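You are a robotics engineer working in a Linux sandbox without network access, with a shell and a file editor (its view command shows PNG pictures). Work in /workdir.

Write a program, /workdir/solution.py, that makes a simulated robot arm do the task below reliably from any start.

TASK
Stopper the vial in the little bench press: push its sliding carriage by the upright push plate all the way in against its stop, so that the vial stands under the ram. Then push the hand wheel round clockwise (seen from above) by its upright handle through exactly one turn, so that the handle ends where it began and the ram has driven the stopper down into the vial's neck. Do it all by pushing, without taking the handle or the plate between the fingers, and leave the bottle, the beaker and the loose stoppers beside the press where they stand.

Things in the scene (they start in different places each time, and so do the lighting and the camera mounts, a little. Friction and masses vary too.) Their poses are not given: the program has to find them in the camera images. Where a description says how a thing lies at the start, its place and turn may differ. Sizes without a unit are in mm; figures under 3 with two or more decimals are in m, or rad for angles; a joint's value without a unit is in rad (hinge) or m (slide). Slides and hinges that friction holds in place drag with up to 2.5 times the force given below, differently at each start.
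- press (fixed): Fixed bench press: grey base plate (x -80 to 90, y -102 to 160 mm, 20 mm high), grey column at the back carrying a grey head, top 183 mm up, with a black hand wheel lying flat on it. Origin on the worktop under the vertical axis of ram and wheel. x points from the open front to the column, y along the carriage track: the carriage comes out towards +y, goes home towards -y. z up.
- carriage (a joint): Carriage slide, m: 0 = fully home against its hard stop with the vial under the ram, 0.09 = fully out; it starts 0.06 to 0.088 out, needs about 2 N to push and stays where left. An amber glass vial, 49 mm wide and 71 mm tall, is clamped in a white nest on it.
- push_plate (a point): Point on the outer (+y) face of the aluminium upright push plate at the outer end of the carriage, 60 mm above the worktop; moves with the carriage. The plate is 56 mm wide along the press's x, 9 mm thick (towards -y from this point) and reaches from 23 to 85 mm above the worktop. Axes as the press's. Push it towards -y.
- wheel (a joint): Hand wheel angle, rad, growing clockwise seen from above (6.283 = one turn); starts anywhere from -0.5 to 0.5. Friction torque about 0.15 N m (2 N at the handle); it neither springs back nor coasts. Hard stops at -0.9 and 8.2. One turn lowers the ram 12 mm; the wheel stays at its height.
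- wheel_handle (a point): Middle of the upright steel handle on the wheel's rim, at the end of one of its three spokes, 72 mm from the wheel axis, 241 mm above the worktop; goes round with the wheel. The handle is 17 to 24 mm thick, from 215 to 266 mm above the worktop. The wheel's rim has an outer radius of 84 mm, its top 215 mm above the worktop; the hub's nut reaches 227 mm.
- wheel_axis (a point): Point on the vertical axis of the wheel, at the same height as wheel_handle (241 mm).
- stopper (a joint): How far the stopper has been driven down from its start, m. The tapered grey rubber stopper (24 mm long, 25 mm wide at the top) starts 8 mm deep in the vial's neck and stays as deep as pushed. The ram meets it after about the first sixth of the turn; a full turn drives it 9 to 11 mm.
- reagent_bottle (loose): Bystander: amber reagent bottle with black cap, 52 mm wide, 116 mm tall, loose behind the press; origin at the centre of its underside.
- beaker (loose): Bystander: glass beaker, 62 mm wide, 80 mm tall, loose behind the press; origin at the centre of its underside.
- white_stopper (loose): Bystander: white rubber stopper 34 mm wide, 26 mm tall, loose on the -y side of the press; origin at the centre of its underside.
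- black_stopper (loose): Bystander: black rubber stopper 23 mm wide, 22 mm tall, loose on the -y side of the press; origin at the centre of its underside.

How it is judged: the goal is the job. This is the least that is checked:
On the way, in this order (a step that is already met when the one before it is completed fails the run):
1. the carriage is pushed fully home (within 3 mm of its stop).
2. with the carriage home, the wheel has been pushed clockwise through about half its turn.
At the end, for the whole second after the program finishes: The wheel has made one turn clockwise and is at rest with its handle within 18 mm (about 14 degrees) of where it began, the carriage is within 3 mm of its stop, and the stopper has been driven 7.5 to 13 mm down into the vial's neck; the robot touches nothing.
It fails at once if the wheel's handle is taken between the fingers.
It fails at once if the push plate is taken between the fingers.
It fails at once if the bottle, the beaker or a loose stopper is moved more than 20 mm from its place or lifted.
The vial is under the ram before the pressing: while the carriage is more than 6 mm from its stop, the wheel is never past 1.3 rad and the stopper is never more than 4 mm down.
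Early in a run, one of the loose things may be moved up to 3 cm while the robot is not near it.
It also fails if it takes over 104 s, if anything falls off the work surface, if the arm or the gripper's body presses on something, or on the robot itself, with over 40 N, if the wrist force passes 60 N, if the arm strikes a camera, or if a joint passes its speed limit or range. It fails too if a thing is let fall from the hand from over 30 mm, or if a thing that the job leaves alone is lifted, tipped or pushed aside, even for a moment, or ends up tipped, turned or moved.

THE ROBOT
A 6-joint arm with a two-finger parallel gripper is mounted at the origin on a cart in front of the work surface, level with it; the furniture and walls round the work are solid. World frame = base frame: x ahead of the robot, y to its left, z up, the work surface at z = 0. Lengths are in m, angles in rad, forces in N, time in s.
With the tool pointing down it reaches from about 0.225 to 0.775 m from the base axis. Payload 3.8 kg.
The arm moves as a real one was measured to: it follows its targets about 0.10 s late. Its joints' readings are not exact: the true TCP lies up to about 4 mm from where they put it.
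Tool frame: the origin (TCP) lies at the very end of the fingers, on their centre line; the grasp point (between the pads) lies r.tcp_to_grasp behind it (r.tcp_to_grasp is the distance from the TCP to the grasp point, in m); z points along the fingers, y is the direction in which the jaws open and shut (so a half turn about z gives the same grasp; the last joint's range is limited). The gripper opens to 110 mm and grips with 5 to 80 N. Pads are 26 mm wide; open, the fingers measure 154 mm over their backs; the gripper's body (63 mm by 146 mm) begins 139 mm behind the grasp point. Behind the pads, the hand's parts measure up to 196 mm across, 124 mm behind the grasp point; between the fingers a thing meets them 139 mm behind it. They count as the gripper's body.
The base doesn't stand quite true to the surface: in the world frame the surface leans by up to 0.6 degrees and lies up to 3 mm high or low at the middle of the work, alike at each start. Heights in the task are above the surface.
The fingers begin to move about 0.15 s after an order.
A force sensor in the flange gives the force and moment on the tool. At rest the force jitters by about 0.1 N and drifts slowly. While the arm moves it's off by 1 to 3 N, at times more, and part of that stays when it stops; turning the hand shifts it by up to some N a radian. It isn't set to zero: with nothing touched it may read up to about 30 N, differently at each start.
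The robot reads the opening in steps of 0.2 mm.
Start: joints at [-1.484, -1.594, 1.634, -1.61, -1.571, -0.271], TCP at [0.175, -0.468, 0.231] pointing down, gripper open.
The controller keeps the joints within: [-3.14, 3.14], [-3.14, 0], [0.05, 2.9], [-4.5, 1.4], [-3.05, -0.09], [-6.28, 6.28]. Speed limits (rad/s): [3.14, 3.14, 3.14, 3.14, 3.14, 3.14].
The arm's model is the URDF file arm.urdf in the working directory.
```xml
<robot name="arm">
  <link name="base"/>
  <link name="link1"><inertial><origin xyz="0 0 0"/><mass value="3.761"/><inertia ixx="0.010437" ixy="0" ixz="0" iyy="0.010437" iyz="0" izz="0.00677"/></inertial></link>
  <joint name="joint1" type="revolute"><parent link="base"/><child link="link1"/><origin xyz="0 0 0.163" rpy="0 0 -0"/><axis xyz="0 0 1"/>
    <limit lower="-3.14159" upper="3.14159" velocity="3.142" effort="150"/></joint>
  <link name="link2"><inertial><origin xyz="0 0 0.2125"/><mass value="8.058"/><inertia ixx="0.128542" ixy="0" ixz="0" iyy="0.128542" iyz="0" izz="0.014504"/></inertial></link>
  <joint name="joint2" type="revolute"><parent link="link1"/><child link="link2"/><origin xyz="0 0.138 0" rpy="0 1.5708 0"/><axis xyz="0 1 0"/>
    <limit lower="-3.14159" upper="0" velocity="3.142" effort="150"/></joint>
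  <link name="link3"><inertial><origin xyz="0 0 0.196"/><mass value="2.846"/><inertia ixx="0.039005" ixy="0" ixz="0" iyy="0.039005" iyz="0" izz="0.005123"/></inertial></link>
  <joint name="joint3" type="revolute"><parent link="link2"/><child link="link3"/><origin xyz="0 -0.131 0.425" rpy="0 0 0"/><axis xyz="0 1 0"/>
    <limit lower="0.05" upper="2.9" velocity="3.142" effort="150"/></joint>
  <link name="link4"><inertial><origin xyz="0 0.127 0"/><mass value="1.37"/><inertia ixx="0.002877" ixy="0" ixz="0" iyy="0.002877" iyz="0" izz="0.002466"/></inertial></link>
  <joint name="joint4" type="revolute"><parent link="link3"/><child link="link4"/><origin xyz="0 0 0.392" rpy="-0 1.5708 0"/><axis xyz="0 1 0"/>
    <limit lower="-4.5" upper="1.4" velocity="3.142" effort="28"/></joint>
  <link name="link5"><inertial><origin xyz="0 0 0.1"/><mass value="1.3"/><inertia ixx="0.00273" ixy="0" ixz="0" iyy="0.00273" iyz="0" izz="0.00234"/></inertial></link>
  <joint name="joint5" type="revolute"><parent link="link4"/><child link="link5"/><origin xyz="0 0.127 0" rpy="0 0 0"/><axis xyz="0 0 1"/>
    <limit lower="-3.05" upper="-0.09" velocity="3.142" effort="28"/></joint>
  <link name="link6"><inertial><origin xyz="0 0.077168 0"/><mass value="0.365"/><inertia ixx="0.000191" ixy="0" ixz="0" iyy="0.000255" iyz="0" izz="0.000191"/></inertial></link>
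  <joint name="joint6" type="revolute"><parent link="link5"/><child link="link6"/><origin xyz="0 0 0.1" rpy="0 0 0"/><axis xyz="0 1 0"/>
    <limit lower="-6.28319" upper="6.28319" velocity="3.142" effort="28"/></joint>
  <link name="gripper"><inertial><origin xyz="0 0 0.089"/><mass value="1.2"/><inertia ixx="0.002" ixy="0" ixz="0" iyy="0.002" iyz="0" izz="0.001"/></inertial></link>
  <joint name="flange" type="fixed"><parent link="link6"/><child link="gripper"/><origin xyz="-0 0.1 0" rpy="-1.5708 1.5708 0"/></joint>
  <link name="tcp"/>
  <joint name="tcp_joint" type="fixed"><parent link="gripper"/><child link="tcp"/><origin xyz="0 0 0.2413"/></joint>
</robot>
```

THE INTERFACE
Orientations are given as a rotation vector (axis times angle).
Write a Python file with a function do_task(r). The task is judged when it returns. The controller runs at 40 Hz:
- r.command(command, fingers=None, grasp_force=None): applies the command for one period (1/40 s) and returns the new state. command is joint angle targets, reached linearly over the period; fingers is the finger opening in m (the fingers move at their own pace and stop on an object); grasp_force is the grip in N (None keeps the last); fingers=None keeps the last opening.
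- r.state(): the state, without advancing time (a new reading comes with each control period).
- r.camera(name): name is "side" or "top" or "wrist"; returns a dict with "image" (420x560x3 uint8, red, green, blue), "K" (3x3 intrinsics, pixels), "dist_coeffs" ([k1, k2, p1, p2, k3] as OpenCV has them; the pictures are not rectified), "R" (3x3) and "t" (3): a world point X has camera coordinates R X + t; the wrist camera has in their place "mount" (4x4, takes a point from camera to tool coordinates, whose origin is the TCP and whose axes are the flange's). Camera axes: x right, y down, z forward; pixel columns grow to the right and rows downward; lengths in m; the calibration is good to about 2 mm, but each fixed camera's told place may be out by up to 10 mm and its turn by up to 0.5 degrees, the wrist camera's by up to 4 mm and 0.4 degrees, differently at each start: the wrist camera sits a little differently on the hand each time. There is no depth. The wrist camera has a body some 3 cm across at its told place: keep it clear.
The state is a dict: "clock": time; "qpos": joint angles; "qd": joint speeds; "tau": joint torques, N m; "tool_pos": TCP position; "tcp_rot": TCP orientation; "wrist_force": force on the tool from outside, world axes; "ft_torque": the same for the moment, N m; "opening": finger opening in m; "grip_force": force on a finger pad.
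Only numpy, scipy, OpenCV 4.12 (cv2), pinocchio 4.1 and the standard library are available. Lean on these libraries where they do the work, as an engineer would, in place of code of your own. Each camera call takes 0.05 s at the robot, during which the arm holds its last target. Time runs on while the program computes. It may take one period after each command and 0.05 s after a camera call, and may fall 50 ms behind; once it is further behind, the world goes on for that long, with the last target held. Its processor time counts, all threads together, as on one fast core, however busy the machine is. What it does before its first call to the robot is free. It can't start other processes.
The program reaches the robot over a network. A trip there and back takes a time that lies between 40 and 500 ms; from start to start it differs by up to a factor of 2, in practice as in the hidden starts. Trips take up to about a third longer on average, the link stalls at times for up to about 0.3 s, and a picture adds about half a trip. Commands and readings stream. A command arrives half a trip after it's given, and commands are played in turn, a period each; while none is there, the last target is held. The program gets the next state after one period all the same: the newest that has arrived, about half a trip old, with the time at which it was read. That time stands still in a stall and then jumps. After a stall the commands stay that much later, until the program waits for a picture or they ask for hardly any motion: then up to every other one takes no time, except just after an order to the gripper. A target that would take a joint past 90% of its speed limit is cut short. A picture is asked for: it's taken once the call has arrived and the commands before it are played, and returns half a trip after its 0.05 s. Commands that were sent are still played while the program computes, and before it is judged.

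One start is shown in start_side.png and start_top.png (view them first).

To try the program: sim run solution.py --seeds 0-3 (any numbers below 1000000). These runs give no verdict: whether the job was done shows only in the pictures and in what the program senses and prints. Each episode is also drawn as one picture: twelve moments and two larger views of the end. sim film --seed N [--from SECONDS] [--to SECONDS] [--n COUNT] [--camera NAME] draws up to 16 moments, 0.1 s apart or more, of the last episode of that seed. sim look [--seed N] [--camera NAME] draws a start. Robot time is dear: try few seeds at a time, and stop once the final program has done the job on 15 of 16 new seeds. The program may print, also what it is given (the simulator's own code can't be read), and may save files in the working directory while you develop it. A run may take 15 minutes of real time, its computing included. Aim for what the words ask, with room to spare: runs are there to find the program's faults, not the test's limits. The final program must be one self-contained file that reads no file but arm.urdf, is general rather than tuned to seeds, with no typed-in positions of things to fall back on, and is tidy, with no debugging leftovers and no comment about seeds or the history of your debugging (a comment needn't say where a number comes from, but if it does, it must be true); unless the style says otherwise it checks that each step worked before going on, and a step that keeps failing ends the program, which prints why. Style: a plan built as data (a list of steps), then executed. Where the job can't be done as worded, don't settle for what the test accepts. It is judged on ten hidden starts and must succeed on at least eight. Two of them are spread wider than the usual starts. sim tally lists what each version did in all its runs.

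View /workdir/start_side.png

View /workdir/start_top.png

```bash
cd /workdir; ls -la; sim --help; sim run --help; sim look --help; sim film --help; nproc; python3 -c "import matplotlib; print('mpl')"
```

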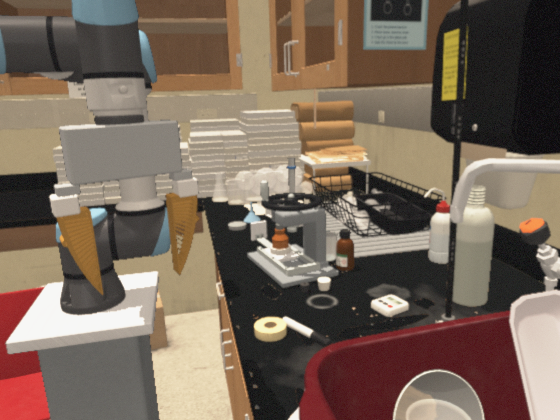

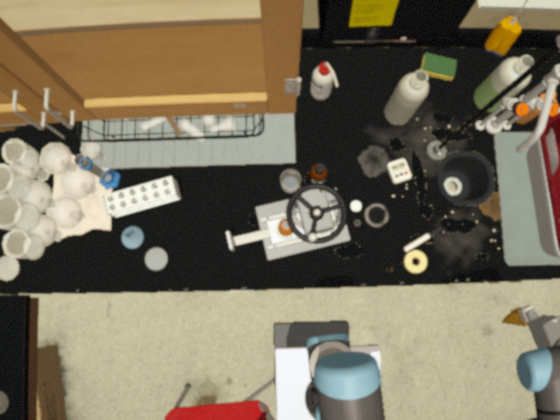

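```text
total 748
drwxr-xr-x  3 agent agent   4096 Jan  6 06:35 .
drwxr-xr-x 23 root  root    4096 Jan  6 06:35 ..
-rw-r--r--  1 agent agent   2853 Jan  1  1970 arm.urdf
drwxr-xr-x  2 agent agent   4096 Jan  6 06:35 pics
-rw-r--r--  1 agent agent 377057 Jan  1  1970 start_side.png
-rw-r--r--  1 agent agent 364708 Jan  1  1970 start_top.png
usage: sim [-h] {run,look,film,tally} ...

positional arguments:
  {run,look,film,tally}

options:
  -h, --help            show this help message and exit
usage: sim run [-h] [--seeds SEEDS] [--film] program

positional arguments:
  program

options:
  -h, --help     show this help message and exit
  --seeds SEEDS
  --film
usage: sim look [-h] [--seed SEED] [--camera CAMERA]

options:
  -h, --help       show this help message and exit
  --seed SEED
  --camera CAMERA
usage: sim film [-h] [--seed SEED] [--from START] [--to STOP] [--n N]
                [--camera CAMERA]

options:
  -h, --help       show this help message and exit
  --seed SEED
  --from START
  --to STOP
  --n N
  --camera CAMERA
4
Traceback (most recent call last):
  File "<string>", line 1, in <module>
    import matplotlib; print('mpl')
    ^^^^^^^^^^^^^^^^^
ModuleNotFoundError: No module named 'matplotlib'
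```

```bash
cd /workdir; mkdir -p d; cat > cap.py <<'E'
import numpy as np, pickle, time, os
def do_task(r):
    s=r.state(); print(s, r.tcp_to_grasp, [a for a in dir(r) if a[0]!='_'])
    out={n:r.camera(n) for n in ('top','side','wrist')}
    for n,c in out.items(): print(n,{k:v for k,v in c.items() if k!='image'})
    k=len(os.listdir('d'))
    pickle.dump((s,out),open(f'd/cap{k}.pkl','wb'))
E
sim run cap.py --seeds 0; for s in 1 2 3 4 5 6 7 8; do sim look --seed $s --camera top; done; ls pics d
```

```text
seed 0: ran (2.36 s)
  peaks (forces smoothed over 0.04 s; joint_speed as a share of its limit): {'wrist_N': 0.02, 'joint_speed': 0.0}
  printed:
    {'clock': 0.0, 'qpos': array([-1.484304, -1.594296,  1.6338  , -1.610304, -1.5708  , -0.271308]), 'qd': array([ 6.74918459e-04, -2.27964892e-04, -6.05580309e-04, -8.68419447e-04,
           -4.17933740e-04,  6.85243422e-05]), 'tau': array([ 1.95960558e-01, -2.35929896e+01, -2.45579456e+01, -2.84759140e+00,
            7.09476302e-03,  1.31917221e-02]), 'tool_pos': array([ 0.17511004, -0.46833287,  0.23110148]), 'tcp_rot': array([-1.79068726e+00, -2.58128660e+00,  8.12499453e-06]), 'wrist_force': array([  3.51313626,   6.17186702, -10.30085397]), 'ft_torque': array([ 0.21942606, -0.21944148, -0.0554234 ]), 'grip_force': 0.0, 'opening': 0.11051699999999999} 0.0189 ['PlanningError', 'camera', 'command', 'state', 'tcp_to_grasp']
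    top {'K': array([[468.07522534,   0.        , 280.66115435],
           [  0.        , 468.07522534, 211.41592062],
           [  0.        ,   0.        ,   1.        ]]), 'dist_coeffs': array([-0.10385996,  0.        ,  0.        ,  0.        ,  0.        ]), 'R': array([[-2.05308979e-04, -9.99974714e-01,  7.10832372e-03],
           [-9.89159855e-01, -8.40726272e-04, -1.46840304e-01],
           [ 1.46842567e-01, -7.06141609e-03, -9.89134671e-01]]), 't': array([0.13160046, 0.57627441, 1.3897846 ])}
    side {'K': array([[442.89060362,   0.        , 286.76909475],
           [  0.        , 442.89060362, 211.15058184],
           [  0.        ,   0.        ,   1.        ]]), 'dist_coeffs': array([0.00487217, 0.        , 0.        , 0.        , 0.        ]), 'R': array([[ 0.96508055, -0.2605399 , -0.02717529],
           [-0.09241457, -0.24156324, -0.96597451],
           [ 0.24511035,  0.9347546 , -0.25720566]]), 't': array([-0.48867519,  0.2286756 ,  1.11852963])}
    wrist {'K': array([[311.76930666,   0.        , 281.60541357],
           [  0.        , 311.76930666, 205.46085262],
           [  0.        ,   0.        ,   1.        ]]), 'dist_coeffs': array([-0.07353202,  0.        ,  0.        ,  0.        ,  0.        ]), 'mount': array([[-6.89469746e-05,  9.77632591e-01,  2.10320025e-01,
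            -6.94825831e-02],
           [-9.99999754e-01, -2.14300543e-04,  6.68316000e-04,
            -2.15151792e-02],
           [ 6.98439198e-04, -2.10319927e-01,  9.77632365e-01,
            -2.21136394e-01],
           [ 0.00000000e+00,  0.00000000e+00,  0.00000000e+00,
             1.00000000e+00]])}
1 run
picture: /workdir/pics/look_1.png
picture: /workdir/pics/look_2.png
picture: /workdir/pics/look_3.png
picture: /workdir/pics/look_4.png
picture: /workdir/pics/look_5.png
picture: /workdir/pics/look_6.png
picture: /workdir/pics/look_7.png
picture: /workdir/pics/look_8.png
d:
cap0.pkl

pics:
look_1.png
look_2.png
look_3.png
look_4.png
look_5.png
look_6.png
look_7.png
look_8.png
```

```bash
cd /workdir; cat > m.py <<'E'
import cv2,numpy as np,pickle
ims=[cv2.imread(f'pics/look_{i}.png') for i in range(1,9)]
print(ims[0].shape)
ims=[cv2.resize(i[110:320,170:450],None,fx=2,fy=2,interpolation=cv2.INTER_CUBIC) for i in ims]
s,o=pickle.load(open('d/cap0.pkl','rb'))
ims.append(cv2.resize(o['wrist']['image'][...,::-1],(560,420)))
cv2.imwrite('v.png',np.vstack([np.hstack(ims[i:i+3]) for i in (0,3,6)]))
for n in('top','side'): print(-o[n]['R'].T@o[n]['t'])
E
python3 m.py
```

View /workdir/v.png

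```text
(420, 560, 3)
[0.365975   0.14189547 1.45836899]
[ 0.21858068 -1.11763049  0.49530706]
```

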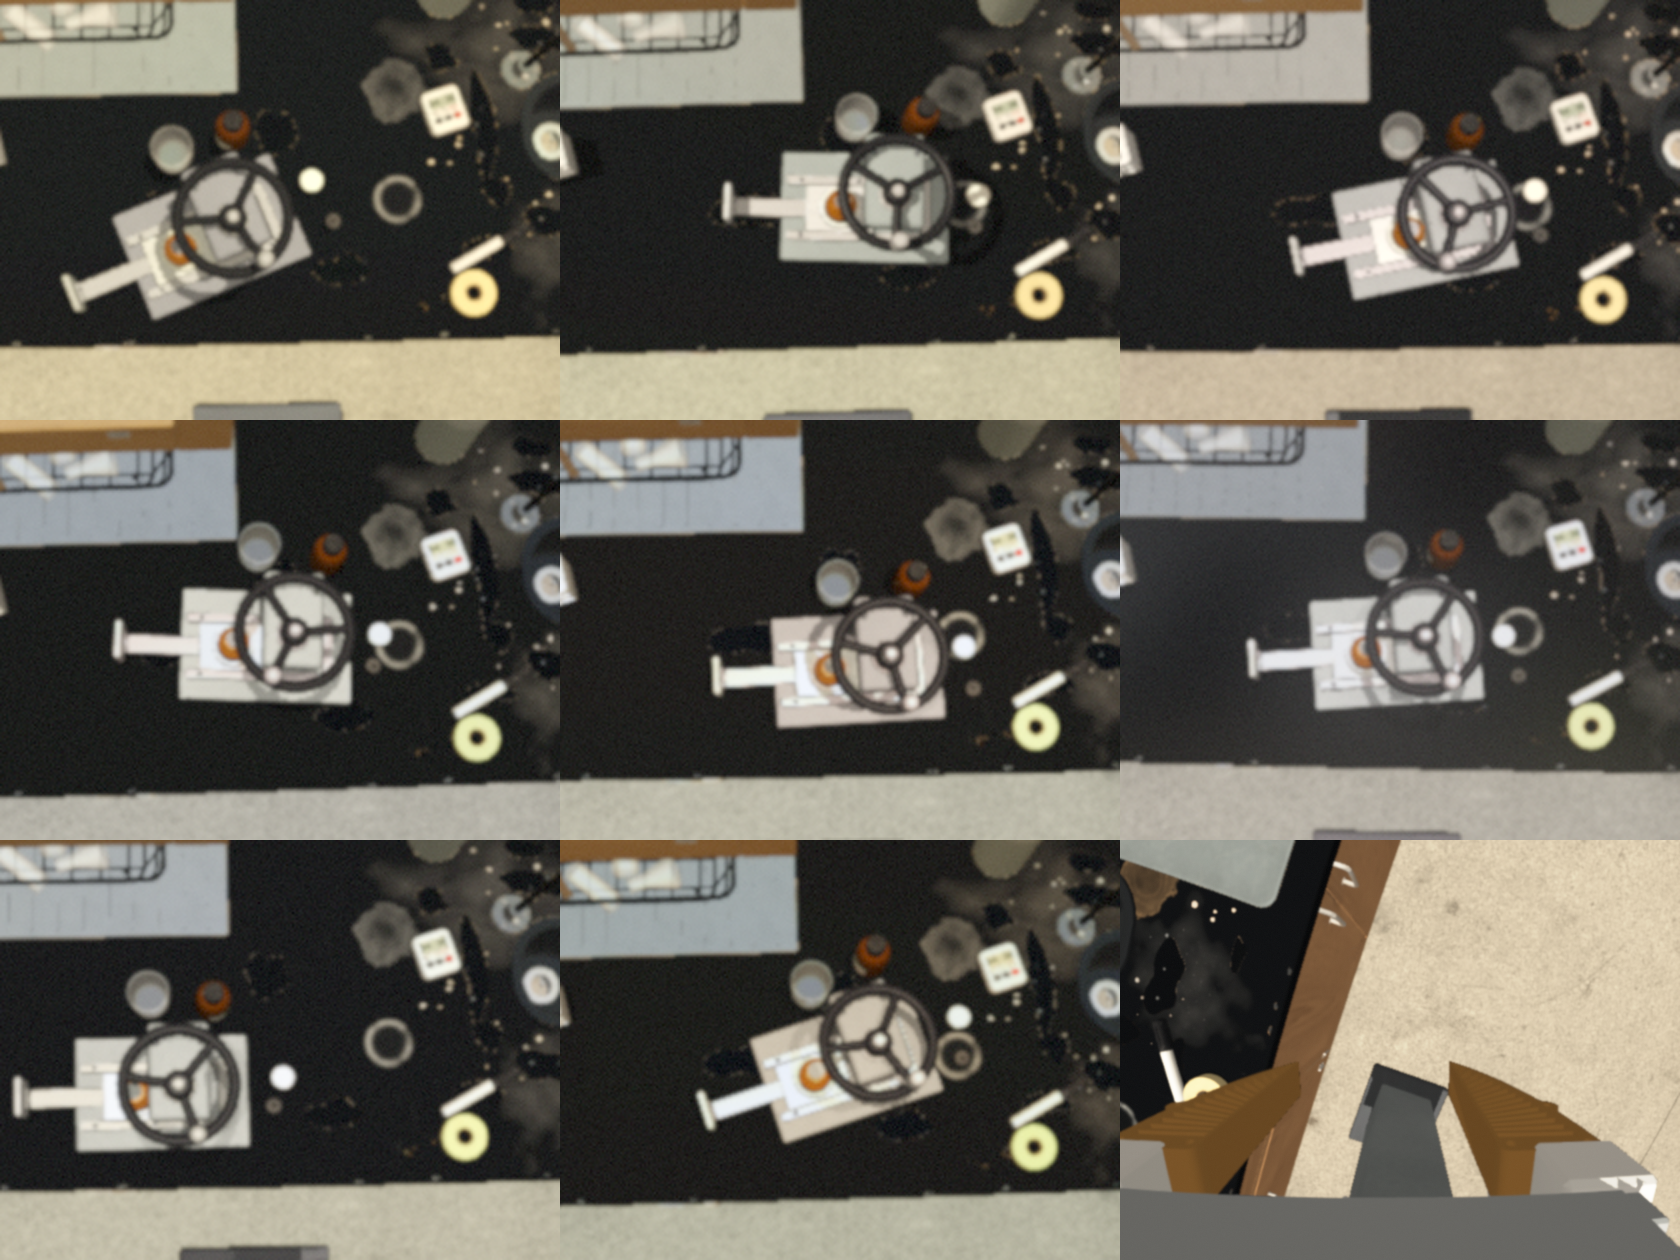

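```bash
cd /workdir; cat > m.py <<'E'
import cv2,numpy as np,pickle
s,o=pickle.load(open('d/cap0.pkl','rb'))
def ray(c,uv):
    n=cv2.undistortPoints(np.array([[uv]],float),c['K'],c['dist_coeffs'])[0,0]
    d=c['R'].T@np.r_[n,1]; return -c['R'].T@c['t'],d/np.linalg.norm(d)
def tri(a,b):
    (p,d),(q,e)=ray(o['top'],a),ray(o['side'],b)
    t=np.linalg.lstsq(np.c_[d,-e],q-p,rcond=None)[0]
    return (p+t[0]*d).round(3),(q+t[1]*e).round(3)
def onz(a,z):
    p,d=ray(o['top'],a); return (p+d*(z-p[2])/d[2]).round(3)
print('cab',tri((297,110),(348,87)))
print('hub',tri((316,213),(293,197)),'handle',tri((312,238),(264,183)))
print('plate',onz((230,240),.085),'rack',onz((178,190),.06),'bottle',tri((420,76),(478,188)))
print('dispenser',tri((330,42),(433,130)), 'funnel',onz((133,237),.05),onz((156,258),.01))
cv2.imwrite('v.png',np.vstack([cv2.resize(o[n]['image'][...,::-1],None,fx=2,fy=2,interpolation=cv2.INTER_CUBIC) for n in('top','side')]))
E
python3 m.py
```

View /workdir/v.png

```text
cab (array([0.726, 0.1  , 0.507]), array([0.728, 0.099, 0.508]))
hub (array([0.546, 0.038, 0.217]), array([0.541, 0.039, 0.216])) handle (array([0.475, 0.053, 0.26 ]), array([0.464, 0.055, 0.259]))
plate [0.485 0.281 0.085] rack [0.639 0.445 0.06 ] bottle (array([ 0.918, -0.249,  0.27 ]), array([ 0.914, -0.246,  0.267]))
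dispenser (array([0.953, 0.011, 0.383]), array([0.952, 0.011, 0.382])) funnel [0.496 0.581 0.05 ] [0.435 0.518 0.01 ]
```

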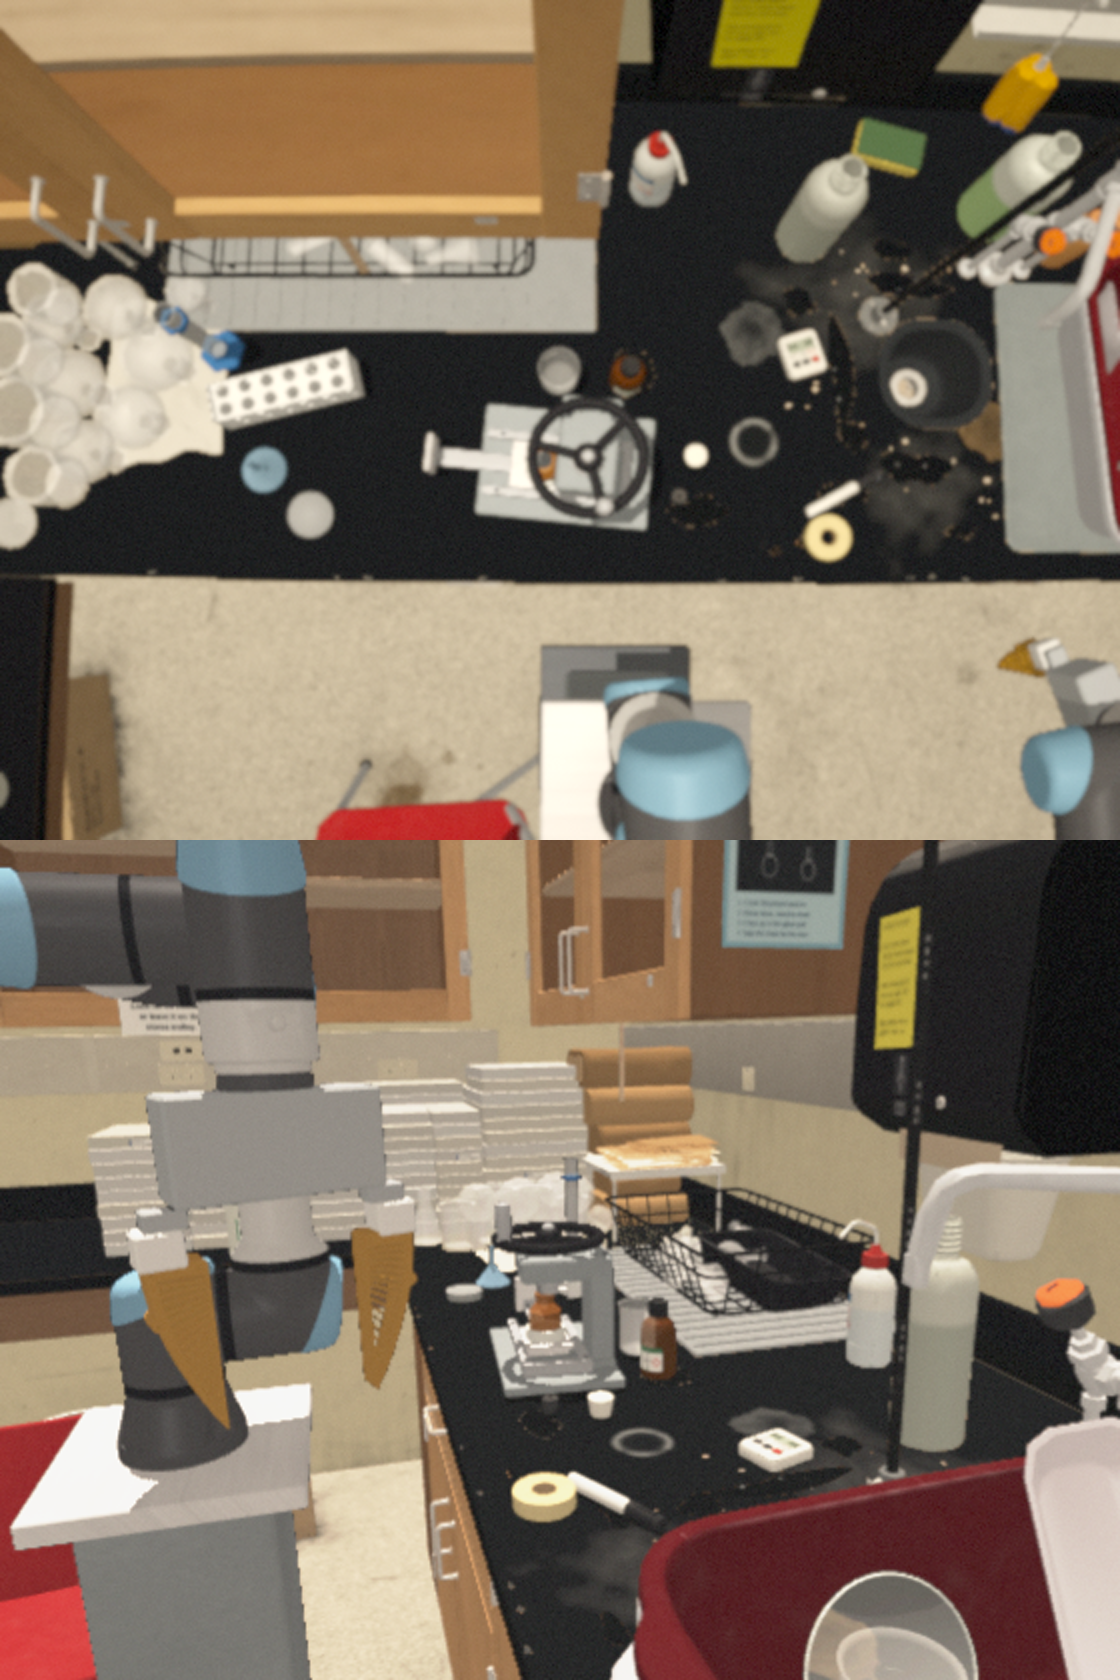

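```bash
cd /workdir; cat > base.py <<'E'
import cv2
import numpy as np
import pinocchio as pin
from scipy.spatial.transform import Rotation
cv2.setNumThreads(1)
DT=1/40
def rz(a): return Rotation.from_rotvec([0,0,a]).as_matrix()
def down(heading): return rz(heading)@np.diag([1.,-1,-1])
class Arm:
    def __init__(self,r):
        self.r=r; self.model=pin.buildModelFromUrdf('arm.urdf'); self.data=self.model.createData()
        self.tcp=self.model.getFrameId('tcp'); self.state=r.state(); self.q=np.array(self.state['qpos'])
    def fk(self,q):
        pin.framesForwardKinematics(self.model,self.data,q); return self.data.oMf[self.tcp].copy()
    def ik(self,pose,q):
        for _ in range(60):
            e=pin.log6(self.fk(q).actInv(pose)).vector
            if np.linalg.norm(e)<1e-6: return q
            dq=np.linalg.solve(pin.computeFrameJacobian(self.model,self.data,q,self.tcp),e)
            q=q+dq*min(1,.3/np.abs(dq).max())
        raise RuntimeError
    def send(self,q,fingers=None):
        self.q=q; self.state=self.r.command(q,fingers=fingers); return self.state
    def movej(self,q,T,fingers=None):
        q0=self.q; n=int(T/DT)
        for i in range(1,n+1):
            s=i/n; self.send(q0+(q-q0)*s**3*(10-15*s+6*s*s),fingers)
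    def settle(self):
        for i in range(100):
            s=self.send(self.q)
            if i>4 and np.abs(s['qpos']-self.q).max()<1e-3 and np.abs(s['qd']).max()<.005: break
        return i
def project(c,P):
    X=P@c['R'].T+c['t']; n=X[...,:2]/X[...,2:]
    n=n*(1+c['dist_coeffs'][0]*(n**2).sum(-1,keepdims=True))
    return n*np.diag(c['K'])[:2]+c['K'][:2,2]
def coarse(c):
    g=cv2.cvtColor(c['image'],cv2.COLOR_RGB2GRAY).astype(np.float32)
    cell=.004
    X,Y=np.meshgrid(np.arange(.1,.95,cell),np.arange(-.5,.6,cell),indexing='ij')
    def layer(z):
        uv=project(c,np.dstack([X,Y,np.full_like(X,z)])).astype(np.float32)
        return cv2.remap(g,uv,None,cv2.INTER_LINEAR)
    n=50; u,v=np.meshgrid(*[np.arange(-n,n+1)*cell]*2,indexing='ij'); rad=np.hypot(u,v)
    wheel=((rad<.010)|((rad>.03)&(rad<.06))).astype(np.float32)
    wm=((rad<.010)|((rad>.03)&(rad<.06))|((rad>.068)&(rad<.084))).astype(np.float32)
    def contrast(img,b,d): return cv2.filter2D(img,-1,(b/b.sum()-d/d.sum()).astype(np.float32))
    L=layer(.212)
    ws=contrast(L,(rad>.045)&(rad<.06),(rad>.070)&(rad<.082))+.3*contrast(L,rad<.008,(rad>.070)&(rad<.082))
    B=layer(.02); best=(-1e9,)
    for yaw in np.radians(np.arange(-90,91,4)):
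        x=u*np.cos(yaw)+v*np.sin(yaw); y=-u*np.sin(yaw)+v*np.cos(yaw)
        d=np.maximum(np.abs(x-.005)-.085,np.abs(y-.029)-.131)
        s=contrast(B,(d<0)&(d>-.016),(d>0)&(d<.016))+ws
        i=np.unravel_index(s.argmax(),s.shape)
        if s[i]>best[0]: best=(s[i],X[i],Y[i],yaw,ws[i],s)
    return best
E
cat > m.py <<'E'
from base import *
import pickle,time
s,o=pickle.load(open('d/cap0.pkl','rb'))
c=o['top']
for i in range(9):
    if i: c['image']=cv2.imread(f'pics/look_{i}.png')[...,::-1].copy()
    t=time.time(); b=coarse(c); s=b[-1].copy(); j=np.unravel_index(s.argmax(),s.shape); s[j[0]-12:j[0]+12,j[1]-12:j[1]+12]=0
    print(np.round(b[:5],3),s.max(),time.time()-t)
E
python3 m.py
cat base.py > cap.py; cat >> cap.py <<'E'
import pickle,os
def do_task(r):
    a=Arm(r); top=r.camera('top'); _,x,y,yaw,_,_=coarse(top); print(x,y,yaw)
    o=np.array([x,y,0]); out=[]
    p=a.fk(a.q); p.translation=p.translation+[0,0,.12]; a.movej(a.ik(p,a.q),1.)
    q=a.q.copy(); q[0]=-.2; q[5]=-3.2
    for k,(off,h,f) in enumerate([((0.0,.06,.33),0,.11),((0.0,.06,.33),0,0.),((0,.12,.33),np.pi/2,0.),((0,.0,.33),-np.pi/2,0.),((0,.27,.2),0,0.)]):
        q=a.ik(pin.SE3(down(yaw+h),o+rz(yaw)@off),q) if k!=3 else a.ik(pin.SE3(down(yaw+h),o+rz(yaw)@off),q+[0,0,0,0,0,3.1])
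        if k==4:
            q1=a.ik(pin.SE3(down(yaw+h),o+rz(yaw)@[0,.27,.33]),q); a.movej(q1,2.)
        a.movej(q,3. if k in(0,3) else 1.6,f); n=a.settle()
        c=r.camera('wrist'); s=a.state; print(n,s['clock'],q.round(2),(s['qpos']-q).round(4),s['wrist_force'],s['opening'])
        out.append((s,c,r.camera('side')))
    pickle.dump((top,(x,y,yaw),out),open(f'd/w{len(os.listdir("d"))}.pkl','wb'))
E
```

```text
[ 2.06732e+02  5.04000e-01  9.60000e-02 -1.05000e-01  1.06952e+02] 160.90318 1.3047211170196533
[2.11054e+02 5.32000e-01 1.20000e-01 3.84000e-01 1.27537e+02] 122.71446 1.0584321022033691
[ 2.12448e+02  5.68000e-01 -2.40000e-02 -3.50000e-02  1.16493e+02] 146.4556 0.7845542430877686
[ 2.08386e+02  5.40000e-01 -2.40000e-02  1.75000e-01  1.10408e+02] 146.91386 0.7641651630401611
[ 2.45216e+02  5.40000e-01  3.60000e-02 -3.50000e-02  1.38602e+02] 154.41513 0.9201462268829346
[ 2.18490e+02  5.08000e-01 -1.60000e-02  3.50000e-02  1.21742e+02] 146.50208 0.7921245098114014
[2.03592e+02 5.36000e-01 2.00000e-02 1.05000e-01 1.20277e+02] 129.95703 0.7912557125091553
[2.23518e+02 4.96000e-01 1.92000e-01 3.50000e-02 1.17939e+02] 138.95418 0.7814023494720459
[209.954   0.552   0.      0.314 115.385] 138.9675 0.7657060623168945
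```

```bash
cd /workdir; sim run cap.py --seeds 0; cat > m.py <<'E'
import cv2,numpy as np,pickle
s,o=pickle.load(open('d/cap0.pkl','rb'))
def ray(c,uv):
    n=cv2.undistortPoints(np.array([[uv]],float),c['K'],c['dist_coeffs'])[0,0]
    d=c['R'].T@np.r_[n,1]; return -c['R'].T@c['t'],d/np.linalg.norm(d)
def tri(a,b):
    (p,d),(q,e)=ray(o['top'],a),ray(o['side'],b)
    t=np.linalg.lstsq(np.c_[d,-e],q-p,rcond=None)[0]
    return (p+t[0]*d).round(3),(q+t[1]*e).round(3)
print('cab',tri((299,118.5),(345.5,89)))
top,p,out=pickle.load(open('d/w1.pkl','rb'))
ims=[o[1]['image'] for o in out]+[out[4][2]['image']]
cv2.imwrite('v.png',cv2.resize(np.vstack([np.hstack(ims[i:i+2]) for i in (0,2,4)])[...,::-1],None,fx=1.4,fy=1.4,interpolation=cv2.INTER_CUBIC))
E
python3 m.py
```

View /workdir/v.png

```text
seed 0: ran (21.2 s, 0.36 s of it while the program computed)
  peaks (forces smoothed over 0.04 s; joint_speed as a share of its limit): {'wrist_N': 2.2, 'joint_speed': 0.57}
  printed:
    0.5040000000000003 0.09600000000000053 -0.10471975511965978
    13 4.9833 [ 0.04 -1.49  1.27 -1.35 -1.57 -2.99] [-0.     -0.     -0.      0.      0.      0.0002] [  6.88817279  -3.22368403 -11.0620517 ] 0.109926
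    5 7.4667 [ 0.04 -1.49  1.27 -1.35 -1.57 -2.99] [ 0. -0. -0. -0.  0. -0.] [  6.77504144  -3.62941839 -10.82765188] 0.000394
    17 10.2917 [ 0.15 -1.43  1.2  -1.35 -1.57 -4.45] [ 0.      0.      0.      0.     -0.      0.0002] [  6.15616153   4.81293626 -10.39477331] 0.000394
    13 14.375 [-0.08 -1.54  1.33 -1.36 -1.57 -1.54] [ 0.     -0.     -0.     -0.     -0.     -0.0002] [ -1.62389224  -3.71204948 -10.23315758] 0.000394
    13 19.0583 [ 0.39 -1.24  1.29 -1.63 -1.57 -2.65] [-0.      0.     -0.0001  0.0002  0.     -0.    ] [  7.34076857  -3.67915146 -10.01910429] 0.000394
seed 0 drawn, picture: /workdir/pics/film_2_0.png
1 run
cab (array([0.71 , 0.096, 0.499]), array([0.717, 0.093, 0.502]))
```

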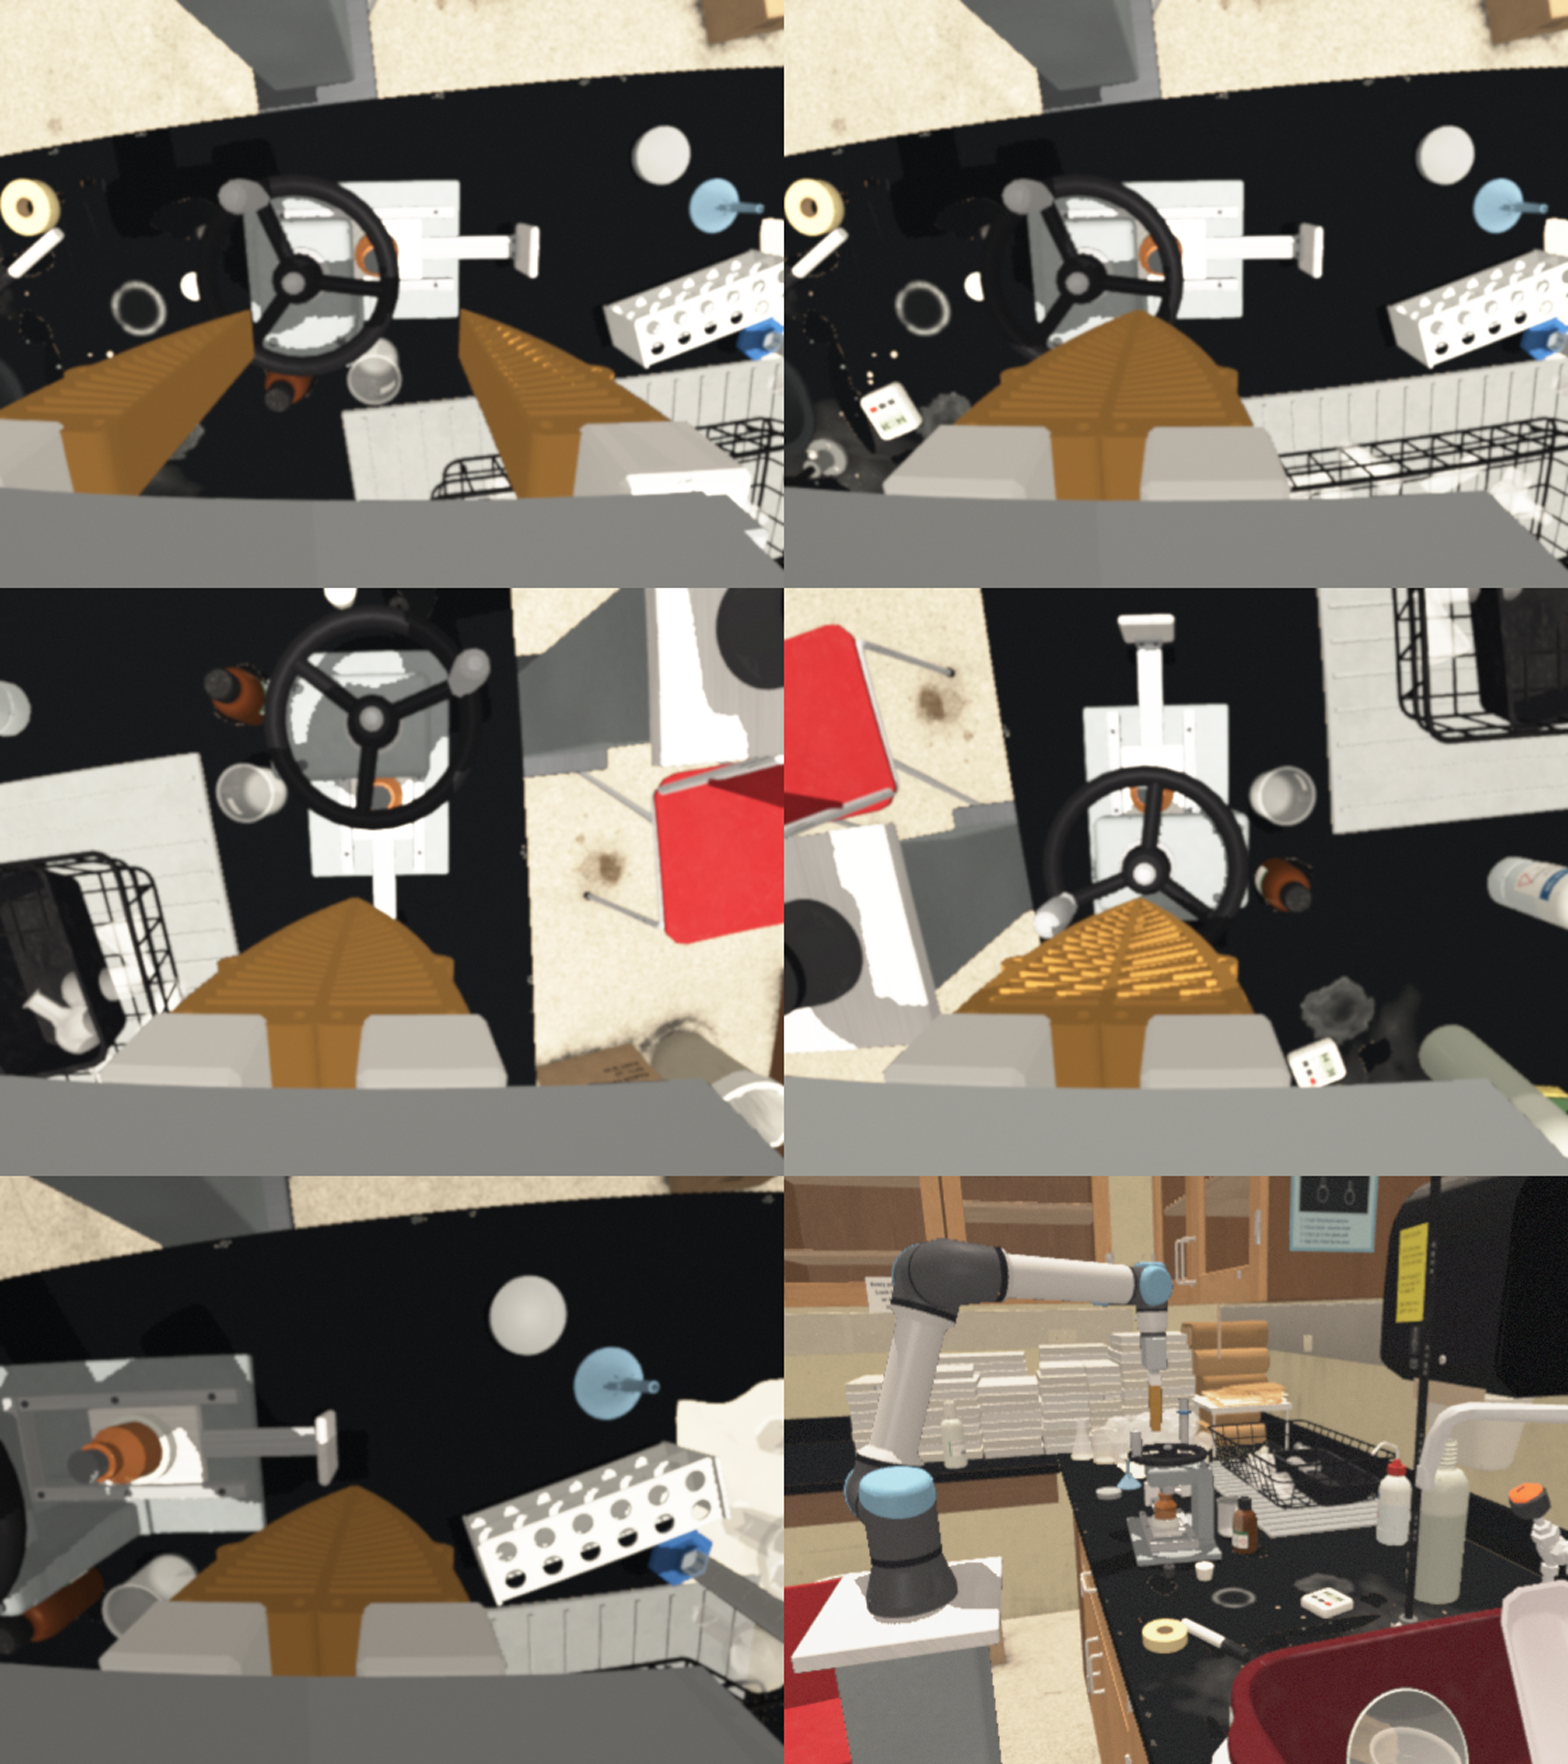

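```bash
cd /workdir; cat > m.py <<'E'
from base import *
import pickle
from scipy.optimize import least_squares
from scipy.ndimage import map_coordinates
top,p,out=pickle.load(open('d/w1.pkl','rb'))
def cam(s,c,d=np.zeros(6)):
    T=pin.SE3(pin.exp3(np.array(s['tcp_rot'])),np.array(s['tool_pos']))*pin.SE3(c['mount'])*pin.exp6(d)
    T=T.inverse(); return dict(c,R=T.rotation,t=T.translation)
# manual rectified views
tiles=[]
for k,z,cx,cy in[(0,.207,0,0),(2,.207,0,0),(3,.207,0,0),(0,.085,0,.17),(3,.085,0,.17),(4,.085,0,.17)]:
    c=cam(*out[k][:2]); X,Y=np.meshgrid(np.arange(-.12,.12,.0005)+cx,np.arange(-.12,.12,.0005)+cy,indexing='ij')
    P=np.dstack([X,Y,X*0+z])@rz(p[2]).T+[p[0],p[1],0]
    im=cv2.remap(c['image'],project(c,P).astype(np.float32),None,cv2.INTER_CUBIC)[...,::-1].copy()
    im=(255*(im/255)**.6).astype(np.uint8)
    for i in range(0,480,40): cv2.line(im,(i,0),(i,6),(0,255,0)); cv2.line(im,(0,i),(6,i),(0,255,0))
    tiles.append(im)
cv2.imwrite('v.png',np.vstack([np.hstack(tiles[:3]),np.hstack(tiles[3:])]))
E
python3 m.py
```

View /workdir/v.png

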